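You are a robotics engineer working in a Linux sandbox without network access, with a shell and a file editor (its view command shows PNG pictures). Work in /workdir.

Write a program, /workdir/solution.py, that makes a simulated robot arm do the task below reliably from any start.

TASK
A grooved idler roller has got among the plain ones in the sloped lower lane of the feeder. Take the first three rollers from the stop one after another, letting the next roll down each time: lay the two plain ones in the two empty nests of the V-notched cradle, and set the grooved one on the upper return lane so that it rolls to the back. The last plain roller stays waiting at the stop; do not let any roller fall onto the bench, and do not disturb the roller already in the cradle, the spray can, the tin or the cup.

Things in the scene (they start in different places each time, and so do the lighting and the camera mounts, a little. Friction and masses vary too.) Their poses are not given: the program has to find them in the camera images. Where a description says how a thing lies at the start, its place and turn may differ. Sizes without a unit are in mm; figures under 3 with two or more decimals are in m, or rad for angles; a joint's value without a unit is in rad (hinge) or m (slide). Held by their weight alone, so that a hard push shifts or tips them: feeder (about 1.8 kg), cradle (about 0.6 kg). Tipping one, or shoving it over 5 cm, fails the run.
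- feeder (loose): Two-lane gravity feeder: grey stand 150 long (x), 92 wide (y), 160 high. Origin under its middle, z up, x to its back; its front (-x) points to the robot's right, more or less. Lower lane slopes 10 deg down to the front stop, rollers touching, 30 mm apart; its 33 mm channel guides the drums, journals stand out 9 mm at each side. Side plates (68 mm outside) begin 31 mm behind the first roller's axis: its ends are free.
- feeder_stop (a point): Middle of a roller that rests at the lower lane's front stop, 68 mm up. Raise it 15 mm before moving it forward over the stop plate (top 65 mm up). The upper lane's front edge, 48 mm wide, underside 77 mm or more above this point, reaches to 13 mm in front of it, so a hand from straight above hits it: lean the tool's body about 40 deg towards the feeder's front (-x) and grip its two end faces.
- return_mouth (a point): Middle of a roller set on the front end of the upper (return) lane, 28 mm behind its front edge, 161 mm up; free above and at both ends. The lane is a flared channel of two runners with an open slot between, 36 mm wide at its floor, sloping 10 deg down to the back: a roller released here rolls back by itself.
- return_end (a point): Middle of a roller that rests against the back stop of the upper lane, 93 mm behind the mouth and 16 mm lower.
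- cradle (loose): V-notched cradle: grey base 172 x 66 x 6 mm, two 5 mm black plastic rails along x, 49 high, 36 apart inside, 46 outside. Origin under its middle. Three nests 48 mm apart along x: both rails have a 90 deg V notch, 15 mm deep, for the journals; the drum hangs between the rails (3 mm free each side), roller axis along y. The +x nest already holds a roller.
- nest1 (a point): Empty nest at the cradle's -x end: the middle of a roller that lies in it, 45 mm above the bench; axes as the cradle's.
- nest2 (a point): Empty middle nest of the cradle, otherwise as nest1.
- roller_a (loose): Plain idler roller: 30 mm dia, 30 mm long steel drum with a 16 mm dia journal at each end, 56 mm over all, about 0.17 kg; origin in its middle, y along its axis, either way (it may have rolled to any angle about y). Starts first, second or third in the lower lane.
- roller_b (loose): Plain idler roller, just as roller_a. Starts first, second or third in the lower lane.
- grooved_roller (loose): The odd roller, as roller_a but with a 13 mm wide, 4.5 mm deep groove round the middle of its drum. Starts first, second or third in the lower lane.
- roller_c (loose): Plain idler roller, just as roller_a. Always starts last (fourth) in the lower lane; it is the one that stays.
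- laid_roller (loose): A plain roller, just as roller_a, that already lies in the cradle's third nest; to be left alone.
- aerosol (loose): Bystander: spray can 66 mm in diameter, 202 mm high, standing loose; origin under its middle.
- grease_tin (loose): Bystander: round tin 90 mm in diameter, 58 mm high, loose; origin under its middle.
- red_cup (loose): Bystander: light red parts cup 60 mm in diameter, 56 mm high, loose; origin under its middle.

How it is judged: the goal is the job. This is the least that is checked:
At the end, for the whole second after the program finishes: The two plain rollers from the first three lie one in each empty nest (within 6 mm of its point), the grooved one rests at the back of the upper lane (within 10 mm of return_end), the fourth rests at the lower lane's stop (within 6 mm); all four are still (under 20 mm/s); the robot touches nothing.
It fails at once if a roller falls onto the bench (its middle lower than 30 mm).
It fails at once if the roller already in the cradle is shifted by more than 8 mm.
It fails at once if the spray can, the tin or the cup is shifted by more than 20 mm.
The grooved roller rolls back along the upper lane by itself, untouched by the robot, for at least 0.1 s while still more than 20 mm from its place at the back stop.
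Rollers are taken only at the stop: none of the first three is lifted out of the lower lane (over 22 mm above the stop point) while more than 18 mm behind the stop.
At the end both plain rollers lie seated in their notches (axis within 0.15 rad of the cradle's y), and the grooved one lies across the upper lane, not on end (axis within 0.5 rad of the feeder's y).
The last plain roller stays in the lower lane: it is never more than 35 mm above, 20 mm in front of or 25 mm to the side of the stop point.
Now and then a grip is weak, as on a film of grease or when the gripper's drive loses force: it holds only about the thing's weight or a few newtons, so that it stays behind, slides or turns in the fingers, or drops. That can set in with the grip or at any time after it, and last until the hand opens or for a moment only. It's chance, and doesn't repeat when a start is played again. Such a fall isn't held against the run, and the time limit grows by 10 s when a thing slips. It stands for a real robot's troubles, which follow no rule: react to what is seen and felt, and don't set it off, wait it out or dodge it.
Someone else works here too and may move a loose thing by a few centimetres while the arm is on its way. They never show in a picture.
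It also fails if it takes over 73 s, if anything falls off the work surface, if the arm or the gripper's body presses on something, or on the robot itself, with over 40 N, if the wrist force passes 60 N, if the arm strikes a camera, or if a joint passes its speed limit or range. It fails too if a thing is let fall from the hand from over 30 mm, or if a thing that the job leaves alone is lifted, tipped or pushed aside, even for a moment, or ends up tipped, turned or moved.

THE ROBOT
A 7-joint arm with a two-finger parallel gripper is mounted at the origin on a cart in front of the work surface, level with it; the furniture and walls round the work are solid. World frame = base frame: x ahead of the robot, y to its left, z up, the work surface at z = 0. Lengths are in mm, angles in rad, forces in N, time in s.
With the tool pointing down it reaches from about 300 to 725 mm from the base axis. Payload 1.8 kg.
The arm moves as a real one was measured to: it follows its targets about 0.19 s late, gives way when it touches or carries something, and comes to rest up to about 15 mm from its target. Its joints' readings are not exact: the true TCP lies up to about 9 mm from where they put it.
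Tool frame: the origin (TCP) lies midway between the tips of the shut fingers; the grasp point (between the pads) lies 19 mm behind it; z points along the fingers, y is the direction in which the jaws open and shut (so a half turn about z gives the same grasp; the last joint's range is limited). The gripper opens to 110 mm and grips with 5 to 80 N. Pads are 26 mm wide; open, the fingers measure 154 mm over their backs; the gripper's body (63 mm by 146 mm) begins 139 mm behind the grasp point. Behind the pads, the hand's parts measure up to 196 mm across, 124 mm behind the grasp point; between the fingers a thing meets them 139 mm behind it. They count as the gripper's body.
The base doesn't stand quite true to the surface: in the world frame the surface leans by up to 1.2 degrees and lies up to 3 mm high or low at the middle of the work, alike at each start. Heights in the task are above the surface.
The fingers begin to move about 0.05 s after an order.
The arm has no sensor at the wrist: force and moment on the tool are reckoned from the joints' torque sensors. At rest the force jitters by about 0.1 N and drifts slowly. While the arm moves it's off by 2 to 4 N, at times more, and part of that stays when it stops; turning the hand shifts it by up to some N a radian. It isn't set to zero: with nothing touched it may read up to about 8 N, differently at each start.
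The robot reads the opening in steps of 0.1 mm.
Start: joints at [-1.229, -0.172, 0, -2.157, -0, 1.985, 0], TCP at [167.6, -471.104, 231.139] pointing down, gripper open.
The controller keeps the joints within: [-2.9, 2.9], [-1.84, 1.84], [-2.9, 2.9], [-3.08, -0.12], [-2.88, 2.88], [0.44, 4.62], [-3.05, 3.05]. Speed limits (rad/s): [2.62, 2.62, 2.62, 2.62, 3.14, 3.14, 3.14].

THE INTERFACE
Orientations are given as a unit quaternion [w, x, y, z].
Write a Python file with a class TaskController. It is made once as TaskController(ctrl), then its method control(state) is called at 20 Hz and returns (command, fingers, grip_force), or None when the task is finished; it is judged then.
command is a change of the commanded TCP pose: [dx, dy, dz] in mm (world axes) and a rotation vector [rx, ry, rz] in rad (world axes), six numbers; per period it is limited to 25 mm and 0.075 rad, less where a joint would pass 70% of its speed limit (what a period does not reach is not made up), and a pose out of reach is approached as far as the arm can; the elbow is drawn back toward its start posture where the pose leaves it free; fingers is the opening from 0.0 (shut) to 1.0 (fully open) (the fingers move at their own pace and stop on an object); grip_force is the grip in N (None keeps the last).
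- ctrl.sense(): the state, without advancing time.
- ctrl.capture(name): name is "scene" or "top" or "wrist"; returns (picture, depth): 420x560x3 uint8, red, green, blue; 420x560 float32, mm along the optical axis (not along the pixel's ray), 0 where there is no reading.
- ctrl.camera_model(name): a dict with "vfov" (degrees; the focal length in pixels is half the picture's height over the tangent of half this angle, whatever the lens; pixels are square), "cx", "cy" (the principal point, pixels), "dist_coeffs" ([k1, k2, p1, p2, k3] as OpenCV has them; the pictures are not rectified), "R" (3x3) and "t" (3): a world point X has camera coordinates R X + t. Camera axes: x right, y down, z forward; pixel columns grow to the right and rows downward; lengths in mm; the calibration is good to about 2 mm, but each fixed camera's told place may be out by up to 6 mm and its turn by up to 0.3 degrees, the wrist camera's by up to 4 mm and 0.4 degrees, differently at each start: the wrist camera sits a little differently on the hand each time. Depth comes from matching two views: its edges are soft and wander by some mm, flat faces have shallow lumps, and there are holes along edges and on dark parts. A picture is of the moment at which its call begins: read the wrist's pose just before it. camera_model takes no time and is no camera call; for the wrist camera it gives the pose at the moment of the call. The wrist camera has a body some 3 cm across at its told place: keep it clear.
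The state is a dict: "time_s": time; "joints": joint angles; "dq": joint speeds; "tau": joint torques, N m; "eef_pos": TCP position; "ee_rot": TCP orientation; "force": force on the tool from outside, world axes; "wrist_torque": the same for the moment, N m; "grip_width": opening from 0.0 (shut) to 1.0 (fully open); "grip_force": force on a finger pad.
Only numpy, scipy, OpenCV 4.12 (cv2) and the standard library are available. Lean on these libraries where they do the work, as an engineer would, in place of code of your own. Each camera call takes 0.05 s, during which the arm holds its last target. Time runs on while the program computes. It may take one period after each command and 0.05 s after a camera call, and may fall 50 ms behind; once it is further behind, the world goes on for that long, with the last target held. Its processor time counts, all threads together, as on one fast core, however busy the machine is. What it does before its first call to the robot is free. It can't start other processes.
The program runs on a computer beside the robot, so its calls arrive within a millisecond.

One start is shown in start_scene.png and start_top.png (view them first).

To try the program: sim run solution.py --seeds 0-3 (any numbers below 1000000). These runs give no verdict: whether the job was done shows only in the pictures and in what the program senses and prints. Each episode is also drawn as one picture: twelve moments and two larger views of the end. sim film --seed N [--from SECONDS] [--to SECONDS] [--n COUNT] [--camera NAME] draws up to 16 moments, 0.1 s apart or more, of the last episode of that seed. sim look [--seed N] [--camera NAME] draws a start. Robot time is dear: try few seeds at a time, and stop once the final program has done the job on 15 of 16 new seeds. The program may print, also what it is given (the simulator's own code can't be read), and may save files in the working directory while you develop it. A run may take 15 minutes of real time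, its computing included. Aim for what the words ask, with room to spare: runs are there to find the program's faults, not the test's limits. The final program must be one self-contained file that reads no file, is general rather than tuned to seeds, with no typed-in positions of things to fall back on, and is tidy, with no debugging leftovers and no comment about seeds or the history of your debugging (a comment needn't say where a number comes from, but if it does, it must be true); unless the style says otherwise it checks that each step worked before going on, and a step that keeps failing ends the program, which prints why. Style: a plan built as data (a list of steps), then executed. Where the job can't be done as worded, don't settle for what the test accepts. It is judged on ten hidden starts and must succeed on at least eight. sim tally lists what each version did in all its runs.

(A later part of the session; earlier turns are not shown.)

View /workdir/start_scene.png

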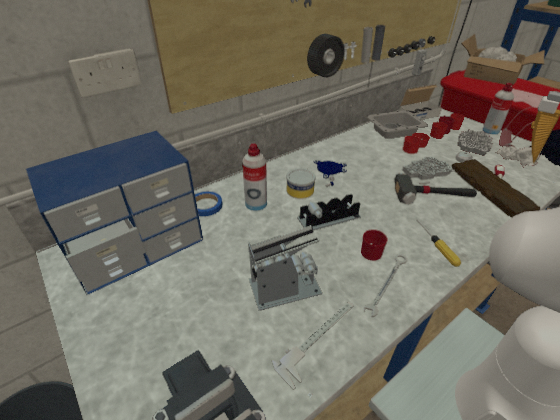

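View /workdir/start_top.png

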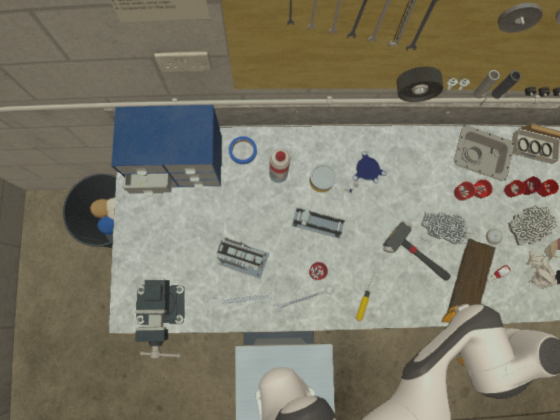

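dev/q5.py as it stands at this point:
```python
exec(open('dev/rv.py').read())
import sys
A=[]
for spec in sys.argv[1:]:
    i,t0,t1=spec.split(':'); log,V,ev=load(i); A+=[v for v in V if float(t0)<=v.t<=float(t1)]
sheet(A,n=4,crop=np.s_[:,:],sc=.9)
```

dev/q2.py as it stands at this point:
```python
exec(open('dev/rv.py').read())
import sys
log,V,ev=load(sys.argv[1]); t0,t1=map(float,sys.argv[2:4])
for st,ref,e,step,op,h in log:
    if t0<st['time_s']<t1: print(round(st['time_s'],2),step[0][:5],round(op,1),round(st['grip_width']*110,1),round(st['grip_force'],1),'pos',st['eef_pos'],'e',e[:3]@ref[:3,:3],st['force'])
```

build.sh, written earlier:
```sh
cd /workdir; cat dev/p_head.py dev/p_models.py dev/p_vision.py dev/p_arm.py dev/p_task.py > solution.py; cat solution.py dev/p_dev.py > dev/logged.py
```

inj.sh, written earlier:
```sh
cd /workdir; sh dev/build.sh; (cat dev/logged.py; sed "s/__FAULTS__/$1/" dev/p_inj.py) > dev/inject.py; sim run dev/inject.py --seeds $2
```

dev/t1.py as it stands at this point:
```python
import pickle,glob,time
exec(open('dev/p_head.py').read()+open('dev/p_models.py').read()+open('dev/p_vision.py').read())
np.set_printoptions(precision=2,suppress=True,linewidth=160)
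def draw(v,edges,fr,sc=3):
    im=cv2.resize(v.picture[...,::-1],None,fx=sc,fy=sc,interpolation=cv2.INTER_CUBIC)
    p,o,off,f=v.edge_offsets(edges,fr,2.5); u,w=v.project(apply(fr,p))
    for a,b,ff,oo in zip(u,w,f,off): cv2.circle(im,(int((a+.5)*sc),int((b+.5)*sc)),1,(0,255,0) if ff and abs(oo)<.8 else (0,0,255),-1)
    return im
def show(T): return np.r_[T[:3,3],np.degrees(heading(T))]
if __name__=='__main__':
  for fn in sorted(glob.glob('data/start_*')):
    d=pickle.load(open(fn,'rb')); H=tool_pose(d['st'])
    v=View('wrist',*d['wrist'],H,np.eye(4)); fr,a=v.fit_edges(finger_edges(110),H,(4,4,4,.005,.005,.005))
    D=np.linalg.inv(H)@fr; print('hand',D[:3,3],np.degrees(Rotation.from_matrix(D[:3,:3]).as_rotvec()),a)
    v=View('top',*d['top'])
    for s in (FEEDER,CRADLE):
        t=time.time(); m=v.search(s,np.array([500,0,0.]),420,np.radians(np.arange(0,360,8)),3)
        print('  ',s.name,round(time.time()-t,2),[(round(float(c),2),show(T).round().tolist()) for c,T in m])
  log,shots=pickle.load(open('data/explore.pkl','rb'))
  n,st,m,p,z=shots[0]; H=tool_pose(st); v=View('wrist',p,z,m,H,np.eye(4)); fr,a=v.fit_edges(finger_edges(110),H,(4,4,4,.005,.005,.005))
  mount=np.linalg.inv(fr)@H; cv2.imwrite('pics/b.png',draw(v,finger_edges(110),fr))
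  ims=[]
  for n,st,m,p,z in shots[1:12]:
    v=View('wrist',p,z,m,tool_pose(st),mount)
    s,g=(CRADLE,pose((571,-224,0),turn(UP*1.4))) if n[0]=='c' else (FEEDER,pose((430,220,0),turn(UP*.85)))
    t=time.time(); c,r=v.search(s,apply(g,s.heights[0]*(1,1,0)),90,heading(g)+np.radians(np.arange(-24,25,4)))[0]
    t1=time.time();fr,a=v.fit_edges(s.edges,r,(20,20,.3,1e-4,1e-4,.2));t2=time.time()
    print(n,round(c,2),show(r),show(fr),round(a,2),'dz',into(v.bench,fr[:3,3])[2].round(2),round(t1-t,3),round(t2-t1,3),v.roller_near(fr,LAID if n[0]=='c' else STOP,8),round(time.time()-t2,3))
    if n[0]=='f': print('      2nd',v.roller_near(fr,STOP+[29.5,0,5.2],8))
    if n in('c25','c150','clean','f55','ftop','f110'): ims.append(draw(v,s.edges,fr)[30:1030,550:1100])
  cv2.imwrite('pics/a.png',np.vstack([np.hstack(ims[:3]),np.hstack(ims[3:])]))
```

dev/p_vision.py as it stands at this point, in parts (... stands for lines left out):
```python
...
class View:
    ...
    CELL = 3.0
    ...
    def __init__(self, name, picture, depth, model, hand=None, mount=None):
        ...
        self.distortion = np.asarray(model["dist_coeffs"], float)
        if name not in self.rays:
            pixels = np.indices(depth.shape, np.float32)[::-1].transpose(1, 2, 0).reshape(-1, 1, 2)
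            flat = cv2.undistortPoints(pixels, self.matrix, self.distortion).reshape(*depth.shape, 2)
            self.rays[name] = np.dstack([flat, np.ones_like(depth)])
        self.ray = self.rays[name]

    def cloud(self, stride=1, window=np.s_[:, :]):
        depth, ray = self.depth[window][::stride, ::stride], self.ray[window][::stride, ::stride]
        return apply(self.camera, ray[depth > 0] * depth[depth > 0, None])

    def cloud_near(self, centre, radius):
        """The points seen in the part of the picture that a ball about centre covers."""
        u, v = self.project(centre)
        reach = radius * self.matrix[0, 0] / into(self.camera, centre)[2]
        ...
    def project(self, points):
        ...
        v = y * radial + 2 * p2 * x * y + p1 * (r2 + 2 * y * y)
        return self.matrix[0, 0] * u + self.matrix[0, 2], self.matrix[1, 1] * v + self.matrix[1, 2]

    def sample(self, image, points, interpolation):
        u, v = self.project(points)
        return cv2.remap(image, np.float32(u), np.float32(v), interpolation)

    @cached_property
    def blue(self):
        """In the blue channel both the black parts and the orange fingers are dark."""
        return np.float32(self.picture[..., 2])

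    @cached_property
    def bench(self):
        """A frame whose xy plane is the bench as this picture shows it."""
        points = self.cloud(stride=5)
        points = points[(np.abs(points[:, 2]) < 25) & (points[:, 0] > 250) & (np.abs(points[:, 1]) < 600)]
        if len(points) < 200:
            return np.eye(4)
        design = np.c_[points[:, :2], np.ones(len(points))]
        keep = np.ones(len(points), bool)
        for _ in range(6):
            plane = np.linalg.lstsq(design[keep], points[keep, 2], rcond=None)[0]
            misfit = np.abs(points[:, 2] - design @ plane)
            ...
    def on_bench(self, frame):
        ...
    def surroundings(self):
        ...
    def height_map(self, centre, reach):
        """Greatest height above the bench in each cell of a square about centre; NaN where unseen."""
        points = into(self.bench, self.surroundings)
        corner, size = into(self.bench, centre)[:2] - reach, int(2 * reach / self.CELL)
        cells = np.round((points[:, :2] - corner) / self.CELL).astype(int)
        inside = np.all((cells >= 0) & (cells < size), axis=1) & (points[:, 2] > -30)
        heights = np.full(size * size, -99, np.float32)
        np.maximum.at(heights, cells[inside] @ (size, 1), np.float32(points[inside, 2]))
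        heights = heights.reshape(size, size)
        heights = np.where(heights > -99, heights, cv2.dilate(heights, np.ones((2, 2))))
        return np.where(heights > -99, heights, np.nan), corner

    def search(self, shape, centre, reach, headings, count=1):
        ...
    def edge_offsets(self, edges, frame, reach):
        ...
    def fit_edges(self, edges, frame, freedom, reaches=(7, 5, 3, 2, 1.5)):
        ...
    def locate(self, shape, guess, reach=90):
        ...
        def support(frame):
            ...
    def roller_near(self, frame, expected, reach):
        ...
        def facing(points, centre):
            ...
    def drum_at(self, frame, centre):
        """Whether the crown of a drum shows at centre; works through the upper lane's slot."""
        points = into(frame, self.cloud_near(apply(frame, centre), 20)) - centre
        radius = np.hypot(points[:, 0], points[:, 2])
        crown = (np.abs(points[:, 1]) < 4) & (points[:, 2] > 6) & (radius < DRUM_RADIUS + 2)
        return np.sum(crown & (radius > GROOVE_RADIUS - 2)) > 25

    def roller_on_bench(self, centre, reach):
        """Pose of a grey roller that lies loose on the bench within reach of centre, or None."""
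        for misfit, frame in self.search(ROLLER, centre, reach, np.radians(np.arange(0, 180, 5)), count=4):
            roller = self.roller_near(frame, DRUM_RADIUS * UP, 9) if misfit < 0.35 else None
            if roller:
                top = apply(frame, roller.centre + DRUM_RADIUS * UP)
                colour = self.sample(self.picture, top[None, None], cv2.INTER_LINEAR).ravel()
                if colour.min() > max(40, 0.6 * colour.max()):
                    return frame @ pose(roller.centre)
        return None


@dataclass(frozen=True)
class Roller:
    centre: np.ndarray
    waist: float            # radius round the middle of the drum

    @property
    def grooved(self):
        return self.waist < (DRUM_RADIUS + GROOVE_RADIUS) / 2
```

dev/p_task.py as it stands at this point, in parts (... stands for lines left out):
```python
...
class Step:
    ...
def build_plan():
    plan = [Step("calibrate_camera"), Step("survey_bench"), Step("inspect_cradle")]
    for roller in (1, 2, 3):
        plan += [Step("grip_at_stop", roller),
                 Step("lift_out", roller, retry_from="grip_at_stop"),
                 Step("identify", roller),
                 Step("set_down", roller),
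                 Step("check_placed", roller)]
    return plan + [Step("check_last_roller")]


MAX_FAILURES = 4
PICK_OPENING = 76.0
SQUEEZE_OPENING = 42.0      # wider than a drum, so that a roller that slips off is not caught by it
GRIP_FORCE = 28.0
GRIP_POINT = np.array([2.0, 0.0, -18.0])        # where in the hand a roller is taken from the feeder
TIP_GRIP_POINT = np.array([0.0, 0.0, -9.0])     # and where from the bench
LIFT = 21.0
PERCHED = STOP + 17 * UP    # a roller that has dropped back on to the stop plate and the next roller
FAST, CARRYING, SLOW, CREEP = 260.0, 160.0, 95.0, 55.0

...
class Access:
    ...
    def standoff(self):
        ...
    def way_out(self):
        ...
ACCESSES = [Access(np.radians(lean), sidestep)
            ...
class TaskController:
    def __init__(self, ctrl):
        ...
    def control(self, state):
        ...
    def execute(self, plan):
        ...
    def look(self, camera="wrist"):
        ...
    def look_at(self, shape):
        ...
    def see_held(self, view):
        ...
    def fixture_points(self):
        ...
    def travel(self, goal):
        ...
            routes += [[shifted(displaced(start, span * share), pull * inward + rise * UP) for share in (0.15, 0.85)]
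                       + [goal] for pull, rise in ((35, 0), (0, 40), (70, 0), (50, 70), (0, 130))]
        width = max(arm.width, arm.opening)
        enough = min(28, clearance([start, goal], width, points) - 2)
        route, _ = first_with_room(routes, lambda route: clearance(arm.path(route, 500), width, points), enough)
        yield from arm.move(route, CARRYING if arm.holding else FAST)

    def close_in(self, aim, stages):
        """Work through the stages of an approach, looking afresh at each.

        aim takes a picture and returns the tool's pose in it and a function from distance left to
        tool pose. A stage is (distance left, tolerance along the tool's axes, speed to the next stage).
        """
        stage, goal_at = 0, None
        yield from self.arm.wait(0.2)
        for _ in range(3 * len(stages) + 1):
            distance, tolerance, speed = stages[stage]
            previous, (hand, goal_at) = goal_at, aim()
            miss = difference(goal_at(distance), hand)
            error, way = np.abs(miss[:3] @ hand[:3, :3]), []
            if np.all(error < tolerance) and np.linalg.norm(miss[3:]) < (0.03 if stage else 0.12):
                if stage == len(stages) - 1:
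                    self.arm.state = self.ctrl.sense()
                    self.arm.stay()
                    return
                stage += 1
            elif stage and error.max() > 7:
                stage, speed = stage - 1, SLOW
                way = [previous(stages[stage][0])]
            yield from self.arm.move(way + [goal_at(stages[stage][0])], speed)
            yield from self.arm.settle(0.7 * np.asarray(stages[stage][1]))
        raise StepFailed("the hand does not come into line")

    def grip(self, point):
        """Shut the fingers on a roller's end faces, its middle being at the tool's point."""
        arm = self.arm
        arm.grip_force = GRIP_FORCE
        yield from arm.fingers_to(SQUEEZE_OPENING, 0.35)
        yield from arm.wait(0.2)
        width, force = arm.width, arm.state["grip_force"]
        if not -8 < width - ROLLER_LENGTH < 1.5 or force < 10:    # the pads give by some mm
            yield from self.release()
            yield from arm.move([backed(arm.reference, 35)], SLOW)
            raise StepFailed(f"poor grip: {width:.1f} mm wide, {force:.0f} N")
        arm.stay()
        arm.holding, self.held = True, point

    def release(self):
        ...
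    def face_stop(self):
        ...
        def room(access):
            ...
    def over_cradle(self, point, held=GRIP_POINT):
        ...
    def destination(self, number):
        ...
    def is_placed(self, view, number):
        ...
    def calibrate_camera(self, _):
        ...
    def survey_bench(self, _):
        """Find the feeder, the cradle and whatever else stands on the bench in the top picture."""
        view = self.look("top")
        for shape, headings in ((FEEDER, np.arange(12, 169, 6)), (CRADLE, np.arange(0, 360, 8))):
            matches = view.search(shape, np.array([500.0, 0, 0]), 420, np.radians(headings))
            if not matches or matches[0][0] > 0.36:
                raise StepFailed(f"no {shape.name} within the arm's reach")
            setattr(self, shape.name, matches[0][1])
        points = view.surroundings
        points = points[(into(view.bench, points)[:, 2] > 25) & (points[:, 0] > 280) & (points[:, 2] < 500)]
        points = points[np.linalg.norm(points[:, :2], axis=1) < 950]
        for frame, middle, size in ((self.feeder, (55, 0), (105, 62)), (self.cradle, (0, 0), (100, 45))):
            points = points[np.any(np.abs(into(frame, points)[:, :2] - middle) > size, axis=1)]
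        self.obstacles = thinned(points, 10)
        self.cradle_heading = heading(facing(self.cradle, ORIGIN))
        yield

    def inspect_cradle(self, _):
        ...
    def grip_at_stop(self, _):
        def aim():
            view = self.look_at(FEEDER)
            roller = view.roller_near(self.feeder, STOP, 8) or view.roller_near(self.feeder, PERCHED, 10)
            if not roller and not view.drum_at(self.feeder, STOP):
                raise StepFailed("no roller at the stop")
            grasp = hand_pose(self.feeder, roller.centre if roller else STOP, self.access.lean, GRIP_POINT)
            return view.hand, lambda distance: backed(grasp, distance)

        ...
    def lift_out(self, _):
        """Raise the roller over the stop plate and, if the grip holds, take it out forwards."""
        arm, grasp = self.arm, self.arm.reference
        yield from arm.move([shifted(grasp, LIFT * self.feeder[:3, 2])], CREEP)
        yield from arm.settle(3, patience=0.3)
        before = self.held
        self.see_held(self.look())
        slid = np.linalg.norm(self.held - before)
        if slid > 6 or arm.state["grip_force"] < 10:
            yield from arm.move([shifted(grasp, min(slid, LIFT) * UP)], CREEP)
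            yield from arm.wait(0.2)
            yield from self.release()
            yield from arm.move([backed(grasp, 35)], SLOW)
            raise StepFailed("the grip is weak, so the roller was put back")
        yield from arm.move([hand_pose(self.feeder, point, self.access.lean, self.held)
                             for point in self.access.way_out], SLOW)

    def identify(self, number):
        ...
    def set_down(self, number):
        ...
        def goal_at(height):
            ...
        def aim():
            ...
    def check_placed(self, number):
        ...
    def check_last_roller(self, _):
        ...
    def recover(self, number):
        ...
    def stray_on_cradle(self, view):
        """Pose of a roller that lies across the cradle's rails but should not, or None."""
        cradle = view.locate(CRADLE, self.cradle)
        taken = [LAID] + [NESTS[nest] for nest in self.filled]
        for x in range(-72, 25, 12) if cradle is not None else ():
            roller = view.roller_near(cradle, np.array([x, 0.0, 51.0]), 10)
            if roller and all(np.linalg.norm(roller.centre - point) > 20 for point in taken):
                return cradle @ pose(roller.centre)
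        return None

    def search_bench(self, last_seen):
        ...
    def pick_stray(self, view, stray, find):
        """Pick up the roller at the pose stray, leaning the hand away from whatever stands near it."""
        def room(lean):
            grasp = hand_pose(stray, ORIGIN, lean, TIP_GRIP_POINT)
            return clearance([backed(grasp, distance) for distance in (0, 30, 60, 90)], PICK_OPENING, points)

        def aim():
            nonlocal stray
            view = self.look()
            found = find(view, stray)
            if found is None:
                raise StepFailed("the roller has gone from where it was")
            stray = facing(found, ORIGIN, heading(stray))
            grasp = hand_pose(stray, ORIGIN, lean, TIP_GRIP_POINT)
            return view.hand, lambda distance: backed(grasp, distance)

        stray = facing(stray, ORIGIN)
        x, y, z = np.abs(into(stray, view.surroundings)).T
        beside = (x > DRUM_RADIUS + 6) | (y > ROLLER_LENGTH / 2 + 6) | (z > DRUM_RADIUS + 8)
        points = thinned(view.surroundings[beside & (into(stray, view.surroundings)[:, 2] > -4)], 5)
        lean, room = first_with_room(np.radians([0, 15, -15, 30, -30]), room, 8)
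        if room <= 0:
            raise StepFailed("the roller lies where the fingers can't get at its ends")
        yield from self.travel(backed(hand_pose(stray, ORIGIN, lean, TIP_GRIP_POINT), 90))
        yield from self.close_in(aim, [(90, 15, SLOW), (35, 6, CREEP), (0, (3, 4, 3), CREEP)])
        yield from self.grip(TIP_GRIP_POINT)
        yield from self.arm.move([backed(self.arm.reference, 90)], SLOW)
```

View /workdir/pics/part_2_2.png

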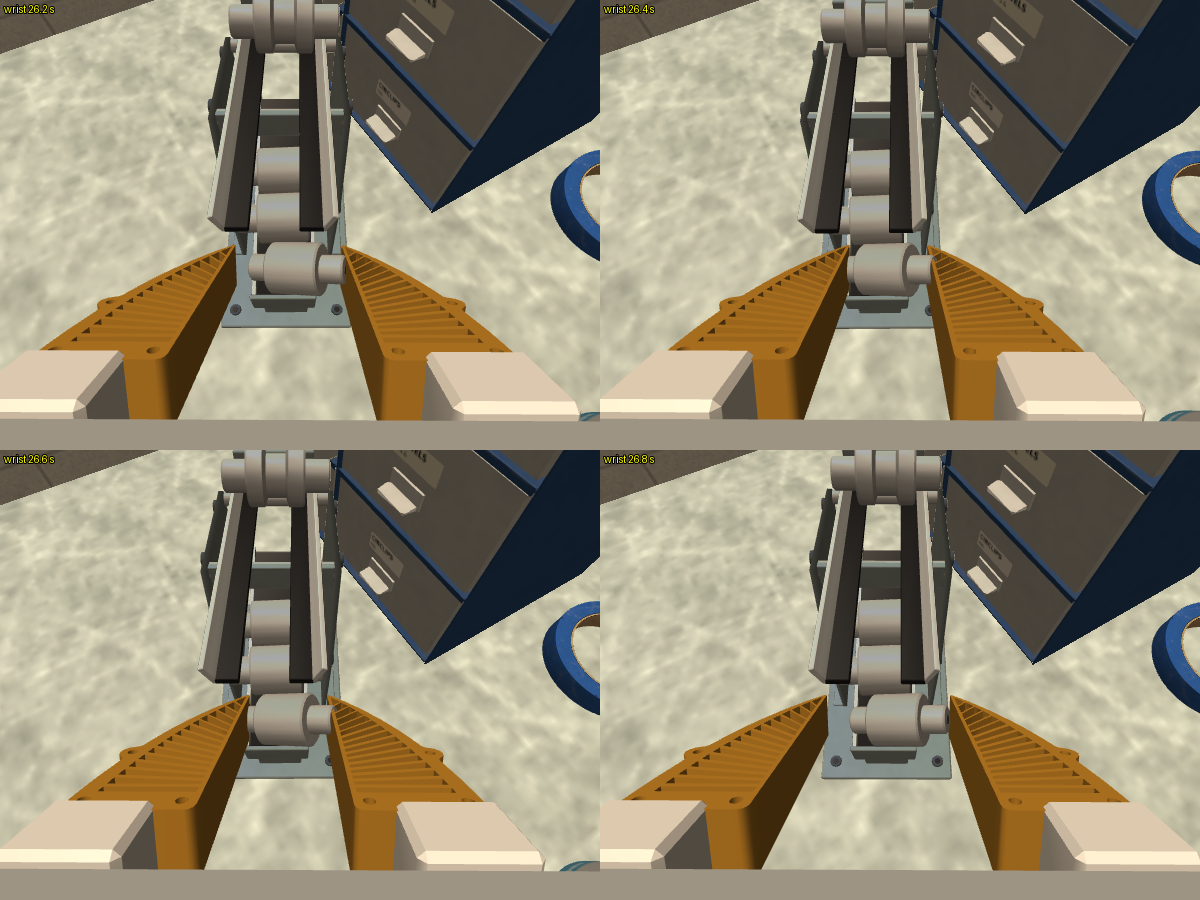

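```bash
cd /workdir; python3 - <<'E'
s=open('dev/p_vision.py').read()
a=s.index("    def roller_on_bench"); b=s.index("@dataclass(frozen=True)\nclass Roller")
s=s[:a]+'''    def fit_roller(self, frame):
        """Pose of a roller that lies near frame, roughly along its y axis but in any way; or None."""
        def moved(change):
            return frame @ pose(change[:3], turn((change[3], 0, change[4])))

        def misfit(change, points):
            x, y, z = into(moved(change), points).T
            drum = 0.5 + 0.5 * np.tanh((DRUM_RADIUS - np.abs(y)) / 2)
            return np.hypot(x, z) - JOURNAL_RADIUS - (DRUM_RADIUS - JOURNAL_RADIUS) * drum

        cloud = self.cloud_near(frame[:3, 3], 48)
        cloud = cloud[::1 + len(cloud) // 8000]
        for band in (7, 5, 3, 2):
            local, eye = into(frame, cloud), into(frame, self.camera[:3, 3])[::2]
            front = local[:, ::2] @ eye > 0.6 * np.linalg.norm(eye) * np.linalg.norm(local[:, ::2], axis=1)
            beside_groove = (np.abs(local[:, 1]) > 8) & (np.abs(local[:, 1]) < 25)
            arc = cloud[front & beside_groove & (np.abs(misfit(np.zeros(5), cloud)) < band)]
            if len(arc) < 80:
                return None
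            fit = least_squares(misfit, np.zeros(5), args=(arc,), loss="soft_l1", f_scale=0.5,
                                x_scale=(1, 1, 1, 0.05, 0.05), max_nfev=8)
            frame = moved(fit.x)
        along = into(frame, arc)[np.abs(fit.fun) < 1, 1]
        parts = np.histogram(along, (-25, -18, -13, 0, 13, 18, 25))[0][[0, 2, 3, 5]]
        return frame if parts.min() >= 8 and len(along) > 0.6 * len(arc) else None

    def roller_on_bench(self, centre, reach):
        """Pose of a grey roller that lies loose on the bench within reach of centre, or None."""
        for misfit, frame in self.search(ROLLER, centre, reach, np.radians(np.arange(0, 180, 10)), count=4):
            frame = self.fit_roller(frame @ pose(DRUM_RADIUS * UP)) if misfit < 0.4 else None
            if frame is not None:
                colour = self.sample(self.picture, apply(frame, [[(0, 10, DRUM_RADIUS)]]), cv2.INTER_LINEAR)
                if colour.min() > max(40, 0.6 * colour.max()):
                    return frame
        return None


'''+s[b:]
s=s.replace('''    def cloud(self, stride=1, window=np.s_[:, :]):
        depth, ray = self.depth[window][::stride, ::stride], self.ray[window][::stride, ::stride]
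''','''    def cloud(self, stride=1, window=np.s_[:, :], depth=None):
        depth = self.depth if depth is None else depth
        depth, ray = depth[window][::stride, ::stride], self.ray[window][::stride, ::stride]
''')
s=s.replace('''    @cached_property
    def surroundings(self):
        """The points seen, without those on the robot's own hand."""
        if self.hand is None:
            return self.cloud()
        points = self.cloud(stride=2)
''','''    def surroundings(self, firm=False):
        """The points seen, without those on the robot's own hand and, if firm, those on soft depth edges."""
        if self.hand is None:
            return self.cloud()
        depth = self.depth
        if firm:
            depth = depth * (cv2.morphologyEx(depth, cv2.MORPH_GRADIENT, np.ones((3, 3))) < 7)
        points = self.cloud(stride=2, depth=depth)
''').replace("self.surroundings)","self.surroundings())")
open('dev/p_vision.py','w').write(s)

s=open('dev/p_task.py').read()
s=s.replace("points = view.surroundings\n","points = view.surroundings()\n")
s=s.replace("GRIP_FORCE = 28.0","GRIP_FORCE = 18.0").replace("force < 10:","force < GRIP_FORCE / 2:").replace('arm.state["grip_force"] < 10','arm.state["grip_force"] < GRIP_FORCE / 2')
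s=s.replace("if not -8 < width - ROLLER_LENGTH < 1.5 or","if not -9.5 < width - ROLLER_LENGTH < 3 or")
s=s.replace('''        x, y, z = np.abs(into(stray, view.surroundings)).T
        beside = (x > DRUM_RADIUS + 6) | (y > ROLLER_LENGTH / 2 + 6) | (z > DRUM_RADIUS + 8)
        points = thinned(view.surroundings[beside & (into(stray, view.surroundings)[:, 2] > -4)], 5)
''','''        points = view.surroundings(firm=True)
        x, y, z = into(stray, points).T
        beside = (np.abs(x) > DRUM_RADIUS + 6) | (np.abs(y) > ROLLER_LENGTH / 2 + 8) | (z > DRUM_RADIUS + 8)
        points = thinned(points[beside & (into(view.bench, points - stray[:3, 3] + view.bench[:3, 3])[:, 2] > -5)], 5)
''')
s=s.replace("(into(view.bench, points - stray[:3, 3] + view.bench[:3, 3])[:, 2] > -5)","((points - stray[:3, 3]) @ view.bench[:3, 2] > -5)")
s=s.replace("np.linalg.norm(miss[3:]) < (0.03 if stage else 0.12)","np.linalg.norm(miss[3:]) < (skew if stage else 0.12)").replace("def close_in(self, aim, stages):","def close_in(self, aim, stages, skew=0.03):")
s=s.replace("(0, (3, 4, 3), CREEP)])","(0, (3, 4, 3), CREEP)], skew=0.1)")
s=s.replace("tool pose. A stage is (distance left, tolerance along the tool's axes, speed to the next stage).","tool pose. A stage is (distance left, tolerance along the tool's axes, speed to the next stage);\n        skew is the tolerance in angle.")
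s=s.replace('''            roller = view.roller_near(cradle, np.array([x, 0.0, 51.0]), 10)
            if roller and all(np.linalg.norm(roller.centre - point) > 20 for point in taken):
                return cradle @ pose(roller.centre)
''','''            if all(abs(x - point[0]) > 20 for point in taken):
                stray = view.fit_roller(cradle @ pose((x, 0, 52)))
                if stray is not None:
                    return stray
''')
open('dev/p_task.py','w').write(s)
E
sh dev/build.sh; cat > dev/t6.py <<'E'
exec(open('dev/rv.py').read())
import time
def ang(T): return np.r_[T[:3,3],np.degrees(heading(T))%180,np.degrees(np.arcsin(T[2,1]))]
for i in ('60.9','35.7'):
    log,V,ev=load(i)
    for v in V[2:]:
        if v.step[0]!='recover': continue
        t=time.process_time(); c=v.hand[:3,3]*(1,1,0); S=v.roller_on_bench(c,360); t=time.process_time()-t
        m=v.search(ROLLER,c,360,np.radians(np.arange(0,180,10)),4)
        print(i,round(v.t,1),round(t,2),S is not None and ang(S),np.array([a for a,b in m]),end=' ')
        if S is not None:
            S=facing(S,ORIGIN); P=v.surroundings(True); x,y,z=into(S,P).T; b=(abs(x)>21)|(abs(y)>36)|(z>23); P=thinned(P[b&((P-S[:3,3])@v.bench[:3,2]>-5)],5)
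            print(np.array([clearance([backed(hand_pose(S,ORIGIN,l,TIP_GRIP_POINT),d) for d in (0,30,60,90)],76,P) for l in np.radians([0,15,-15])]),end='')
        print()
log,V,ev=load('61.1')
for v in V[3:]:
    if v.step[0] in('grip_at_stop','recover'):
        F=v.locate(FEEDER,v.F); S=v.fit_roller(F@pose(STOP+3*UP)); r=v.roller_near(F,STOP,8); print(round(v.t,1),S is not None and ang(np.linalg.inv(F)@S),r and r.centre)
E
OMP_NUM_THREADS=1 python3 dev/t6.py
```

```text
60.9 14.8 0.13 [463.39 -91.77  18.81  90.02   0.41] [0.11 0.36 0.38 0.4 ] [40.   40.   29.34]
60.9 16.7 0.12 [463.76 -92.28  18.73  85.77  -0.51] [0.13 0.37 0.39 0.4 ] [35.06 40.   24.48]
60.9 18.7 0.12 [464.33 -91.83  18.47  87.87  -0.51] [0.08 0.37 0.38 0.39] [37.87 40.   26.56]
35.7 11.3 0.06 False [0.3  0.31 0.32 0.32] 
35.7 13.0 0.1 False [0.39 0.39 0.4  0.4 ] 
35.7 14.6 0.12 [ 345.04 -248.53   17.2    73.92   -0.57] [0.1  0.33 0.38 0.38] [23.58 21.6  24.7 ]
35.7 16.2 0.08 [ 337.58 -244.86   10.95   78.86    1.52] [0.09 0.35 0.36 0.36] [23.31 21.25 22.91]
35.7 17.5 0.11 [ 339.2  -244.26   11.29   78.93    1.5 ] [0.14 0.3  0.34 0.38] [21.65 19.4  21.53]
35.7 19.3 0.09 [ 339.39 -243.56   11.22   79.48    1.33] [0.11 0.29 0.33 0.36] [19.73 18.03 20.14]
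35.7 20.4 0.11 [ 339.25 -243.59   10.99   79.46    1.43] [0.09 0.35 0.36 0.36] [20.92 18.96 19.9 ]
35.7 21.8 0.09 [ 339.78 -244.49   11.12   79.63    1.43] [0.12 0.33 0.36 0.39] [22.22 20.2  21.84]
35.7 23.1 0.11 False [0.36 0.36 0.37 0.4 ] 
35.7 26.0 0.08 [ 340.27 -250.34   14.37   79.02    0.33] [0.12 0.24 0.26 0.26] [20.33 17.27 19.85]
35.7 28.0 0.08 [ 340.1  -251.37   14.41   79.96    0.51] [0.13 0.24 0.24 0.24] [17.99 14.87 19.01]
4.7 [  0.33   0.04  67.29 179.5    0.19] [ 0.64  0.   67.39]
5.8 [ 0.2   0.13 67.3   0.13  0.19] [ 0.04  0.   67.04]
7.0 [ 0.23  0.1  67.23  0.31 -0.68] [ 0.18  0.   67.28]
16.7 [  0.13   0.43  67.31 179.53  -0.48] [ 0.1   0.   67.27]
17.9 [ 0.18  0.3  67.44  0.04  0.2 ] [-0.03  0.   67.22]
19.2 [ 0.49  0.08 67.36  0.96 -0.7 ] [ 0.37  0.   67.24]
22.9 [ -1.19  -8.65  71.15 172.3  -17.61] [-1.5   0.   72.18]
23.6 [ -1.25  -8.13  71.29 173.06 -17.75] [-2.05  0.   72.54]
24.7 [ -1.05  -8.44  71.31 171.49 -16.83] [-1.97  0.   72.09]
26.0 [ -1.01  -8.56  71.07 172.29 -17.13] [-1.9   0.   72.28]
28.5 [ -0.72  -8.86  71.2  175.36 -18.48] [-0.82  0.   72.18]
29.7 [ -0.68  -8.41  71.28 174.13 -17.14] [-1.79  0.   72.1 ]
30.9 [ -0.64  -8.78  71.03 175.66 -18.27] [-1.13  0.   72.33]
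33.5 [ -0.64  -8.33  71.11 175.94 -18.07] [-0.33  0.   72.06]
34.6 [ -0.76  -8.73  71.06 175.9  -17.95] [-1.24  0.   72.01]
35.9 [ -0.66  -8.54  71.04 175.6  -17.93] [-1.16  0.   72.28]
38.4 [ -0.67  -8.43  71.11 175.79 -18.66] [-0.73  0.   71.91]
39.6 [ -0.55  -8.34  71.02 175.62 -17.38] [-1.04  0.   72.03]
40.8 [ -0.63  -8.56  71.35 176.35 -17.81] [-1.    0.   72.63]
```

```bash
cd /workdir; python3 - <<'E'
s=open('dev/p_task.py').read()
s=s.replace('''            grasp = hand_pose(self.feeder, roller.centre if roller else STOP, self.access.lean, GRIP_POINT)
''','''            point = roller.centre if roller else STOP
            if np.linalg.norm(point - STOP) > 3:    # not seated, so it may lie off to one side
                askew = view.fit_roller(self.feeder @ pose(point))
                point = point if askew is None else into(self.feeder, askew[:3, 3])
            grasp = hand_pose(self.feeder, point, self.access.lean, GRIP_POINT)
''')
s=s.replace('''            found = find(view, stray)
            if found is None:
                raise StepFailed("the roller has gone from where it was")
''','''            found = view.fit_roller(stray)
            if found is None:
                found = find(view, stray)
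            if found is None:
                raise StepFailed("the roller has gone from where it was")
''')
open('dev/p_task.py','w').write(s)
E
sh dev/inj.sh "{'60.9':('set_down',1,1.3),'61.1':('lift_out',2,0.7),'35.7':('lift_out',1,1.6)}" 0,2,3
```

```text
seed 0: ran (65.97 s, 0.17 s of it while the program computed)
  peaks (forces smoothed over 0.04 s; joint_speed as a share of its limit): {'wrist_N': 3.31, 'joint_speed': 0.38}
  printed:
    inject at 12.2 [444.  55.  94.]
    12.6 s, set_down 1: the roller has left the fingers
    20.5 s, set_down 1: the roller has left the fingers
    Done: two plain rollers are in the cradle and the grooved one is on the return lane.
    id 60.9 access 26.0 0 grooved [2] looks 40 | calib@0.0 surve@0.1 inspe@0.3 grip_@3.1 lift_@8.6 ident@10.8 set_d@10.9 recov@12.7 recov@20.5 ident@29.0 set_d@29.1 check@34.4 grip_@34.6 lift_@40.1 ident@42.3 set_d@42.4 check@47.4 grip_@47.6 lift_@52.1 ident@54.3 set_d@54.4 check@61.7 check@61.9
seed 2: ran (55.53 s, 0.17 s of it while the program computed)
  peaks (forces smoothed over 0.04 s; joint_speed as a share of its limit): {'wrist_N': 4.74, 'joint_speed': 0.39}
  printed:
    inject at 20.6 [565. 210.  66.]
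    21.0 s, lift_out 2: the roller has left the fingers
    Done: two plain rollers are in the cradle and the grooved one is on the return lane.
    id 61.1 access 38.0 0 grooved [1] looks 35 | calib@0.0 surve@0.1 inspe@0.3 grip_@2.2 lift_@7.7 ident@10.1 set_d@10.2 check@15.1 grip_@15.3 lift_@19.9 recov@21.1 grip_@22.9 lift_@26.7 ident@29.1 set_d@29.2 check@36.2 grip_@36.5 lift_@41.9 ident@44.2 set_d@44.3 check@51.5 check@51.6
seed 3: ran (38.31 s, 0.16 s of it while the program computed)
  peaks (forces smoothed over 0.04 s; joint_speed as a share of its limit): {'wrist_N': 25.91, 'joint_speed': 0.38}
  printed:
    8.5 s, grip_at_stop 1: poor grip: 54.6 mm wide, 5 N
    inject at 14.1 [424. 111.  71.]
    14.4 s, lift_out 1: the roller has left the fingers
    24.9 s, lift_out 1: the hand met something
    31.8 s, lift_out 1: the roller has gone from where it was
    37.0 s, lift_out 1: the roller has gone from where it was
    Giving up, because lift_out keeps failing: the roller has gone from where it was
    id 35.7 access 38.0 0 grooved {} looks 20 | calib@0.0 surve@0.1 inspe@0.3 grip_@2.6 grip_@8.6 lift_@12.4 recov@14.5 recov@24.9 recov@31.9
seed 0 drawn, picture: /workdir/pics/film_34_0.png
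seed 2 drawn, picture: /workdir/pics/film_34_2.png
seed 3 drawn, picture: /workdir/pics/film_34_3.png
3 run
```

```bash
cd /workdir; python3 dev/q5.py 60.9:14:29 35.7:17:38; python3 dev/q2.py 60.9 19.2 20.6;echo; python3 dev/q2.py 35.7 7 7.7; echo; python3 dev/q2.py 35.7 22.5 24.8 | awk 'NR%2'
```

View /workdir/pics/a.png

```text
19.23 recov 42.0 53.5 18.0 pos [470.13 -79.7    7.78] e [0. 0. 0.] [-2.41 -9.59 -4.43]
19.28 recov 42.0 53.5 18.0 pos [470.17 -79.57   7.79] e [-0.13 -0.05  0.02] [-2.49 -9.81 -4.77]
19.33 recov 42.0 53.5 18.0 pos [470.29 -79.47   7.85] e [-0.21 -0.18  0.07] [-3.23 -9.69 -5.83]
19.38 recov 42.0 53.5 18.0 pos [470.87 -79.49   8.21] e [-0.14 -0.75  0.43] [-3.36 -9.38 -7.11]
19.43 recov 42.0 53.5 18.0 pos [472.15 -79.72   9.19] e [ 0.22 -2.01  1.39] [-2.78 -9.05 -6.94]
19.48 recov 42.0 53.5 18.0 pos [473.74 -80.    10.67] e [ 0.66 -3.57  2.74] [-2.47 -8.85 -6.45]
19.53 recov 42.0 53.5 18.0 pos [475.08 -80.2   12.46] e [ 1.   -4.88  4.13] [-1.45 -8.5  -6.33]
19.58 recov 42.0 53.5 18.0 pos [475.98 -80.34  14.52] e [ 1.25 -5.76  5.33] [-1.02 -7.85 -6.59]
19.63 recov 42.0 53.5 18.0 pos [476.45 -80.3   16.88] e [ 1.28 -6.24  6.14] [-1.73 -7.91 -6.33]
19.68 recov 42.0 53.5 18.0 pos [476.56 -80.15  19.56] e [ 1.16 -6.36  6.45] [-2.37 -8.83 -5.74]
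19.73 recov 42.0 53.5 18.0 pos [476.37 -79.9   22.59] e [ 0.93 -6.2   6.29] [-1.93 -8.64 -6.28]
19.78 recov 42.0 53.5 18.0 pos [476.06 -79.66  25.99] e [ 0.7  -5.91  5.8 ] [-1.97 -9.38 -6.85]
19.83 recov 42.0 53.5 18.0 pos [475.6  -79.47  29.69] e [ 0.5  -5.46  5.16] [-2.11 -9.03 -7.59]
19.88 recov 42.0 53.5 18.0 pos [475.08 -79.34  33.65] e [ 0.37 -4.96  4.5 ] [-2.57 -8.75 -7.53]
19.93 recov 42.0 53.5 18.0 pos [474.53 -79.29  37.86] e [ 0.3  -4.41  3.98] [-2.53 -8.79 -7.03]
19.98 recov 42.0 53.5 18.0 pos [473.97 -79.26  42.25] e [ 0.27 -3.87  3.63] [-2.14 -9.34 -6.12]
20.03 recov 42.0 53.5 18.0 pos [473.49 -79.28  46.84] e [ 0.29 -3.38  3.47] [-2.58 -8.43 -6.9 ]
20.08 recov 42.0 53.5 18.0 pos [473.05 -79.25  51.52] e [ 0.28 -2.95  3.41] [-2.33 -7.29 -7.59]
20.13 recov 42.0 53.5 18.0 pos [472.67 -79.22  56.3 ] e [ 0.26 -2.57  3.44] [-2.61 -8.44 -6.82]
20.18 recov 42.0 53.5 18.0 pos [472.34 -79.17  61.1 ] e [ 0.23 -2.25  3.5 ] [-2.34 -9.43 -7.16]
20.23 recov 42.0 53.5 18.0 pos [472.06 -79.06  65.89] e [ 0.14 -1.98  3.54] [ -2.72 -10.04  -7.87]
20.28 recov 42.0 53.5 18.0 pos [471.79 -78.91  70.61] e [ 0.01 -1.72  3.52] [ -3.   -10.33  -7.51]
20.33 recov 42.0 53.2 13.6 pos [471.56 -78.74  75.27] e [-0.12 -1.51  3.44] [-1.91 -9.5  -6.46]
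20.38 recov 42.0 52.9 12.1 pos [471.44 -78.58  79.9 ] e [-0.25 -1.4   3.36] [ -2.1  -10.72  -6.73]
20.43 recov 42.0 47.5 0.0 pos [471.51 -78.43  84.43] e [-0.34 -1.48  3.28] [-0.94 -9.99 -6.15]
20.48 recov 42.0 43.9 0.0 pos [471.85 -78.35  88.91] e [-0.35 -1.84  3.42] [-0.37 -9.42 -5.85]
20.53 recov 76.0 42.7 0.0 pos [472.17 -78.34  93.  ] e [0. 0. 0.] [-1.36 -9.76 -4.84]
20.58 recov 76.0 42.2 0.0 pos [472.26 -78.35  96.22] e [ 0.05 -0.12  3.22] [-1.27 -8.35 -3.84]

7.04 grip_ 56.6 68.7 0.0 pos [423.72 114.76  49.48] e [-0.18 -0.12 -0.11] [-2.14 -1.13  0.97]
7.09 grip_ 51.7 64.1 0.0 pos [423.75 114.68  49.49] e [-0.14 -0.19 -0.06] [-1.93 -1.32  1.09]
7.14 grip_ 46.9 59.3 0.0 pos [423.77 114.59  49.49] e [-0.09 -0.24 -0.02] [-2.18 -1.11  0.76]
7.19 grip_ 42.0 54.5 6.0 pos [423.8  114.51  49.48] e [-0.03 -0.3   0.02] [-1.28 -1.34  0.94]
7.24 grip_ 42.0 53.5 18.0 pos [423.82 114.45  49.5 ] e [-0.01 -0.35  0.06] [-0.86 -0.22  0.34]
7.29 grip_ 42.0 53.5 18.0 pos [423.81 114.41  49.51] e [ 0.02 -0.36  0.08] [-1.17 -0.06  0.01]
7.34 grip_ 42.0 53.5 18.0 pos [423.79 114.42  49.52] e [ 0.01 -0.34  0.1 ] [-0.86  0.13 -0.27]
7.39 grip_ 42.0 53.1 13.2 pos [423.75 114.41  49.5 ] e [ 0.04 -0.31  0.1 ] [-1.49 -0.43  0.4 ]
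7.44 grip_ 76.0 54.6 5.0 pos [423.76 114.29  49.51] e [ 0.12 -0.36  0.17] [-2.04 -0.37  0.45]
7.49 grip_ 76.0 54.8 4.3 pos [423.75 114.2   49.49] e [ 0.2  -0.4   0.21] [-2.37 -0.66  0.24]
7.54 grip_ 76.0 63.9 0.0 pos [423.82 114.04  49.52] e [ 0.27 -0.53  0.3 ] [-1.62 -0.52  0.56]
7.59 grip_ 76.0 71.7 0.0 pos [423.94 113.67  49.55] e [ 0.48 -0.8   0.49] [-1.16 -1.42  0.48]
7.64 grip_ 76.0 74.5 0.0 pos [424.07 113.24  49.58] e [ 0.71 -1.11  0.71] [-1.49 -0.96  0.05]
7.69 grip_ 76.0 75.5 0.0 pos [424.18 112.88  49.6 ] e [ 0.92 -1.36  0.91] [-1.08 -0.6   0.44]

22.54 recov 76.0 76.0 0.0 pos [ 483.72 -108.99   54.29] e [ 1.2   0.05 -1.86] [ 0.54 -0.04  1.13]
22.64 recov 76.0 76.0 2.2 pos [ 483.96 -109.03   47.66] e [ 0.51 -0.42 -0.78] [0.99 0.23 4.04]
22.74 recov 76.0 76.0 2.7 pos [ 484.75 -108.83   46.52] e [-0.23 -0.11  2.93] [0.35 0.48 7.49]
22.84 recov 76.0 76.0 2.7 pos [ 484.85 -108.68   46.58] e [-0.32 -0.1   4.92] [-0.12  1.09  6.47]
22.94 recov 76.0 76.0 2.7 pos [ 484.91 -108.72   46.6 ] e [-0.42 -0.12  5.3 ] [0.2  1.08 6.85]
23.04 recov 76.0 76.0 2.7 pos [ 485.04 -108.91   46.65] e [-0.65 -0.15  5.36] [0.48 0.74 6.69]
23.14 recov 76.0 76.0 2.7 pos [ 485.07 -109.16   46.62] e [-0.85 -0.31  5.32] [0.15 1.16 6.74]
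23.24 recov 76.0 76.0 2.8 pos [ 485.09 -109.3    46.47] e [-0.97 -0.38  5.17] [0.42 1.81 7.36]
23.34 recov 76.0 76.0 2.9 pos [ 485.12 -109.27   46.26] e [-0.96 -0.34  4.96] [0.69 1.29 7.77]
23.44 recov 76.0 76.0 3.0 pos [ 485.11 -109.21   46.03] e [-0.91 -0.31  4.74] [0.49 1.26 7.95]
23.54 recov 76.0 76.0 3.1 pos [ 485.12 -109.26   45.85] e [-0.95 -0.33  4.55] [0.42 1.49 7.92]
23.69 recov 76.0 76.0 3.2 pos [ 485.13 -109.49   45.64] e [-1.12 -0.48  4.34] [0.35 1.75 8.46]
23.79 recov 76.0 76.0 3.3 pos [ 485.15 -109.45   45.55] e [-1.11 -0.44  4.26] [-0.02  1.77  8.74]
23.89 recov 76.0 76.0 3.4 pos [ 485.14 -108.97   45.31] e [-0.76 -0.12  4.1 ] [-0.26  1.64  9.69]
23.99 recov 76.0 76.0 4.0 pos [ 485.24 -108.72   44.49] e [-0.67  0.09  4.  ] [-0.79  1.5  11.57]
24.09 recov 76.0 76.0 5.1 pos [ 485.41 -108.52   42.84] e [-0.71  0.2   4.63] [-1.01  1.68 14.05]
24.19 recov 76.0 76.0 6.6 pos [ 485.56 -108.17   40.89] e [-0.71  0.3   6.76] [-3.25  2.05 17.42]
24.29 recov 76.0 76.0 8.2 pos [ 485.7  -107.83   39.03] e [-0.75  0.31 10.08] [-4.39  2.88 21.56]
24.39 recov 76.0 76.0 10.5 pos [ 485.91 -107.66   37.11] e [-0.97  0.23 13.62] [-4.49  3.35 25.41]
24.49 recov 76.0 76.0 11.5 pos [ 485.91 -107.62   36.16] e [-1.12 -0.07 17.43] [-4.53  2.58 26.17]
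24.59 recov 76.0 76.0 11.4 pos [ 486.26 -107.56   36.39] e [-1.37  0.1  18.9 ] [-4.88  2.21 24.99]
24.69 recov 76.0 76.0 10.8 pos [ 486.17 -107.73   36.73] e [-1.29  0.15 15.63] [-4.4   2.16 21.65]
24.79 recov 76.0 76.0 10.1 pos [ 486.05 -108.06   37.11] e [-1.17  0.32  8.88] [-3.46  1.61 17.77]
```

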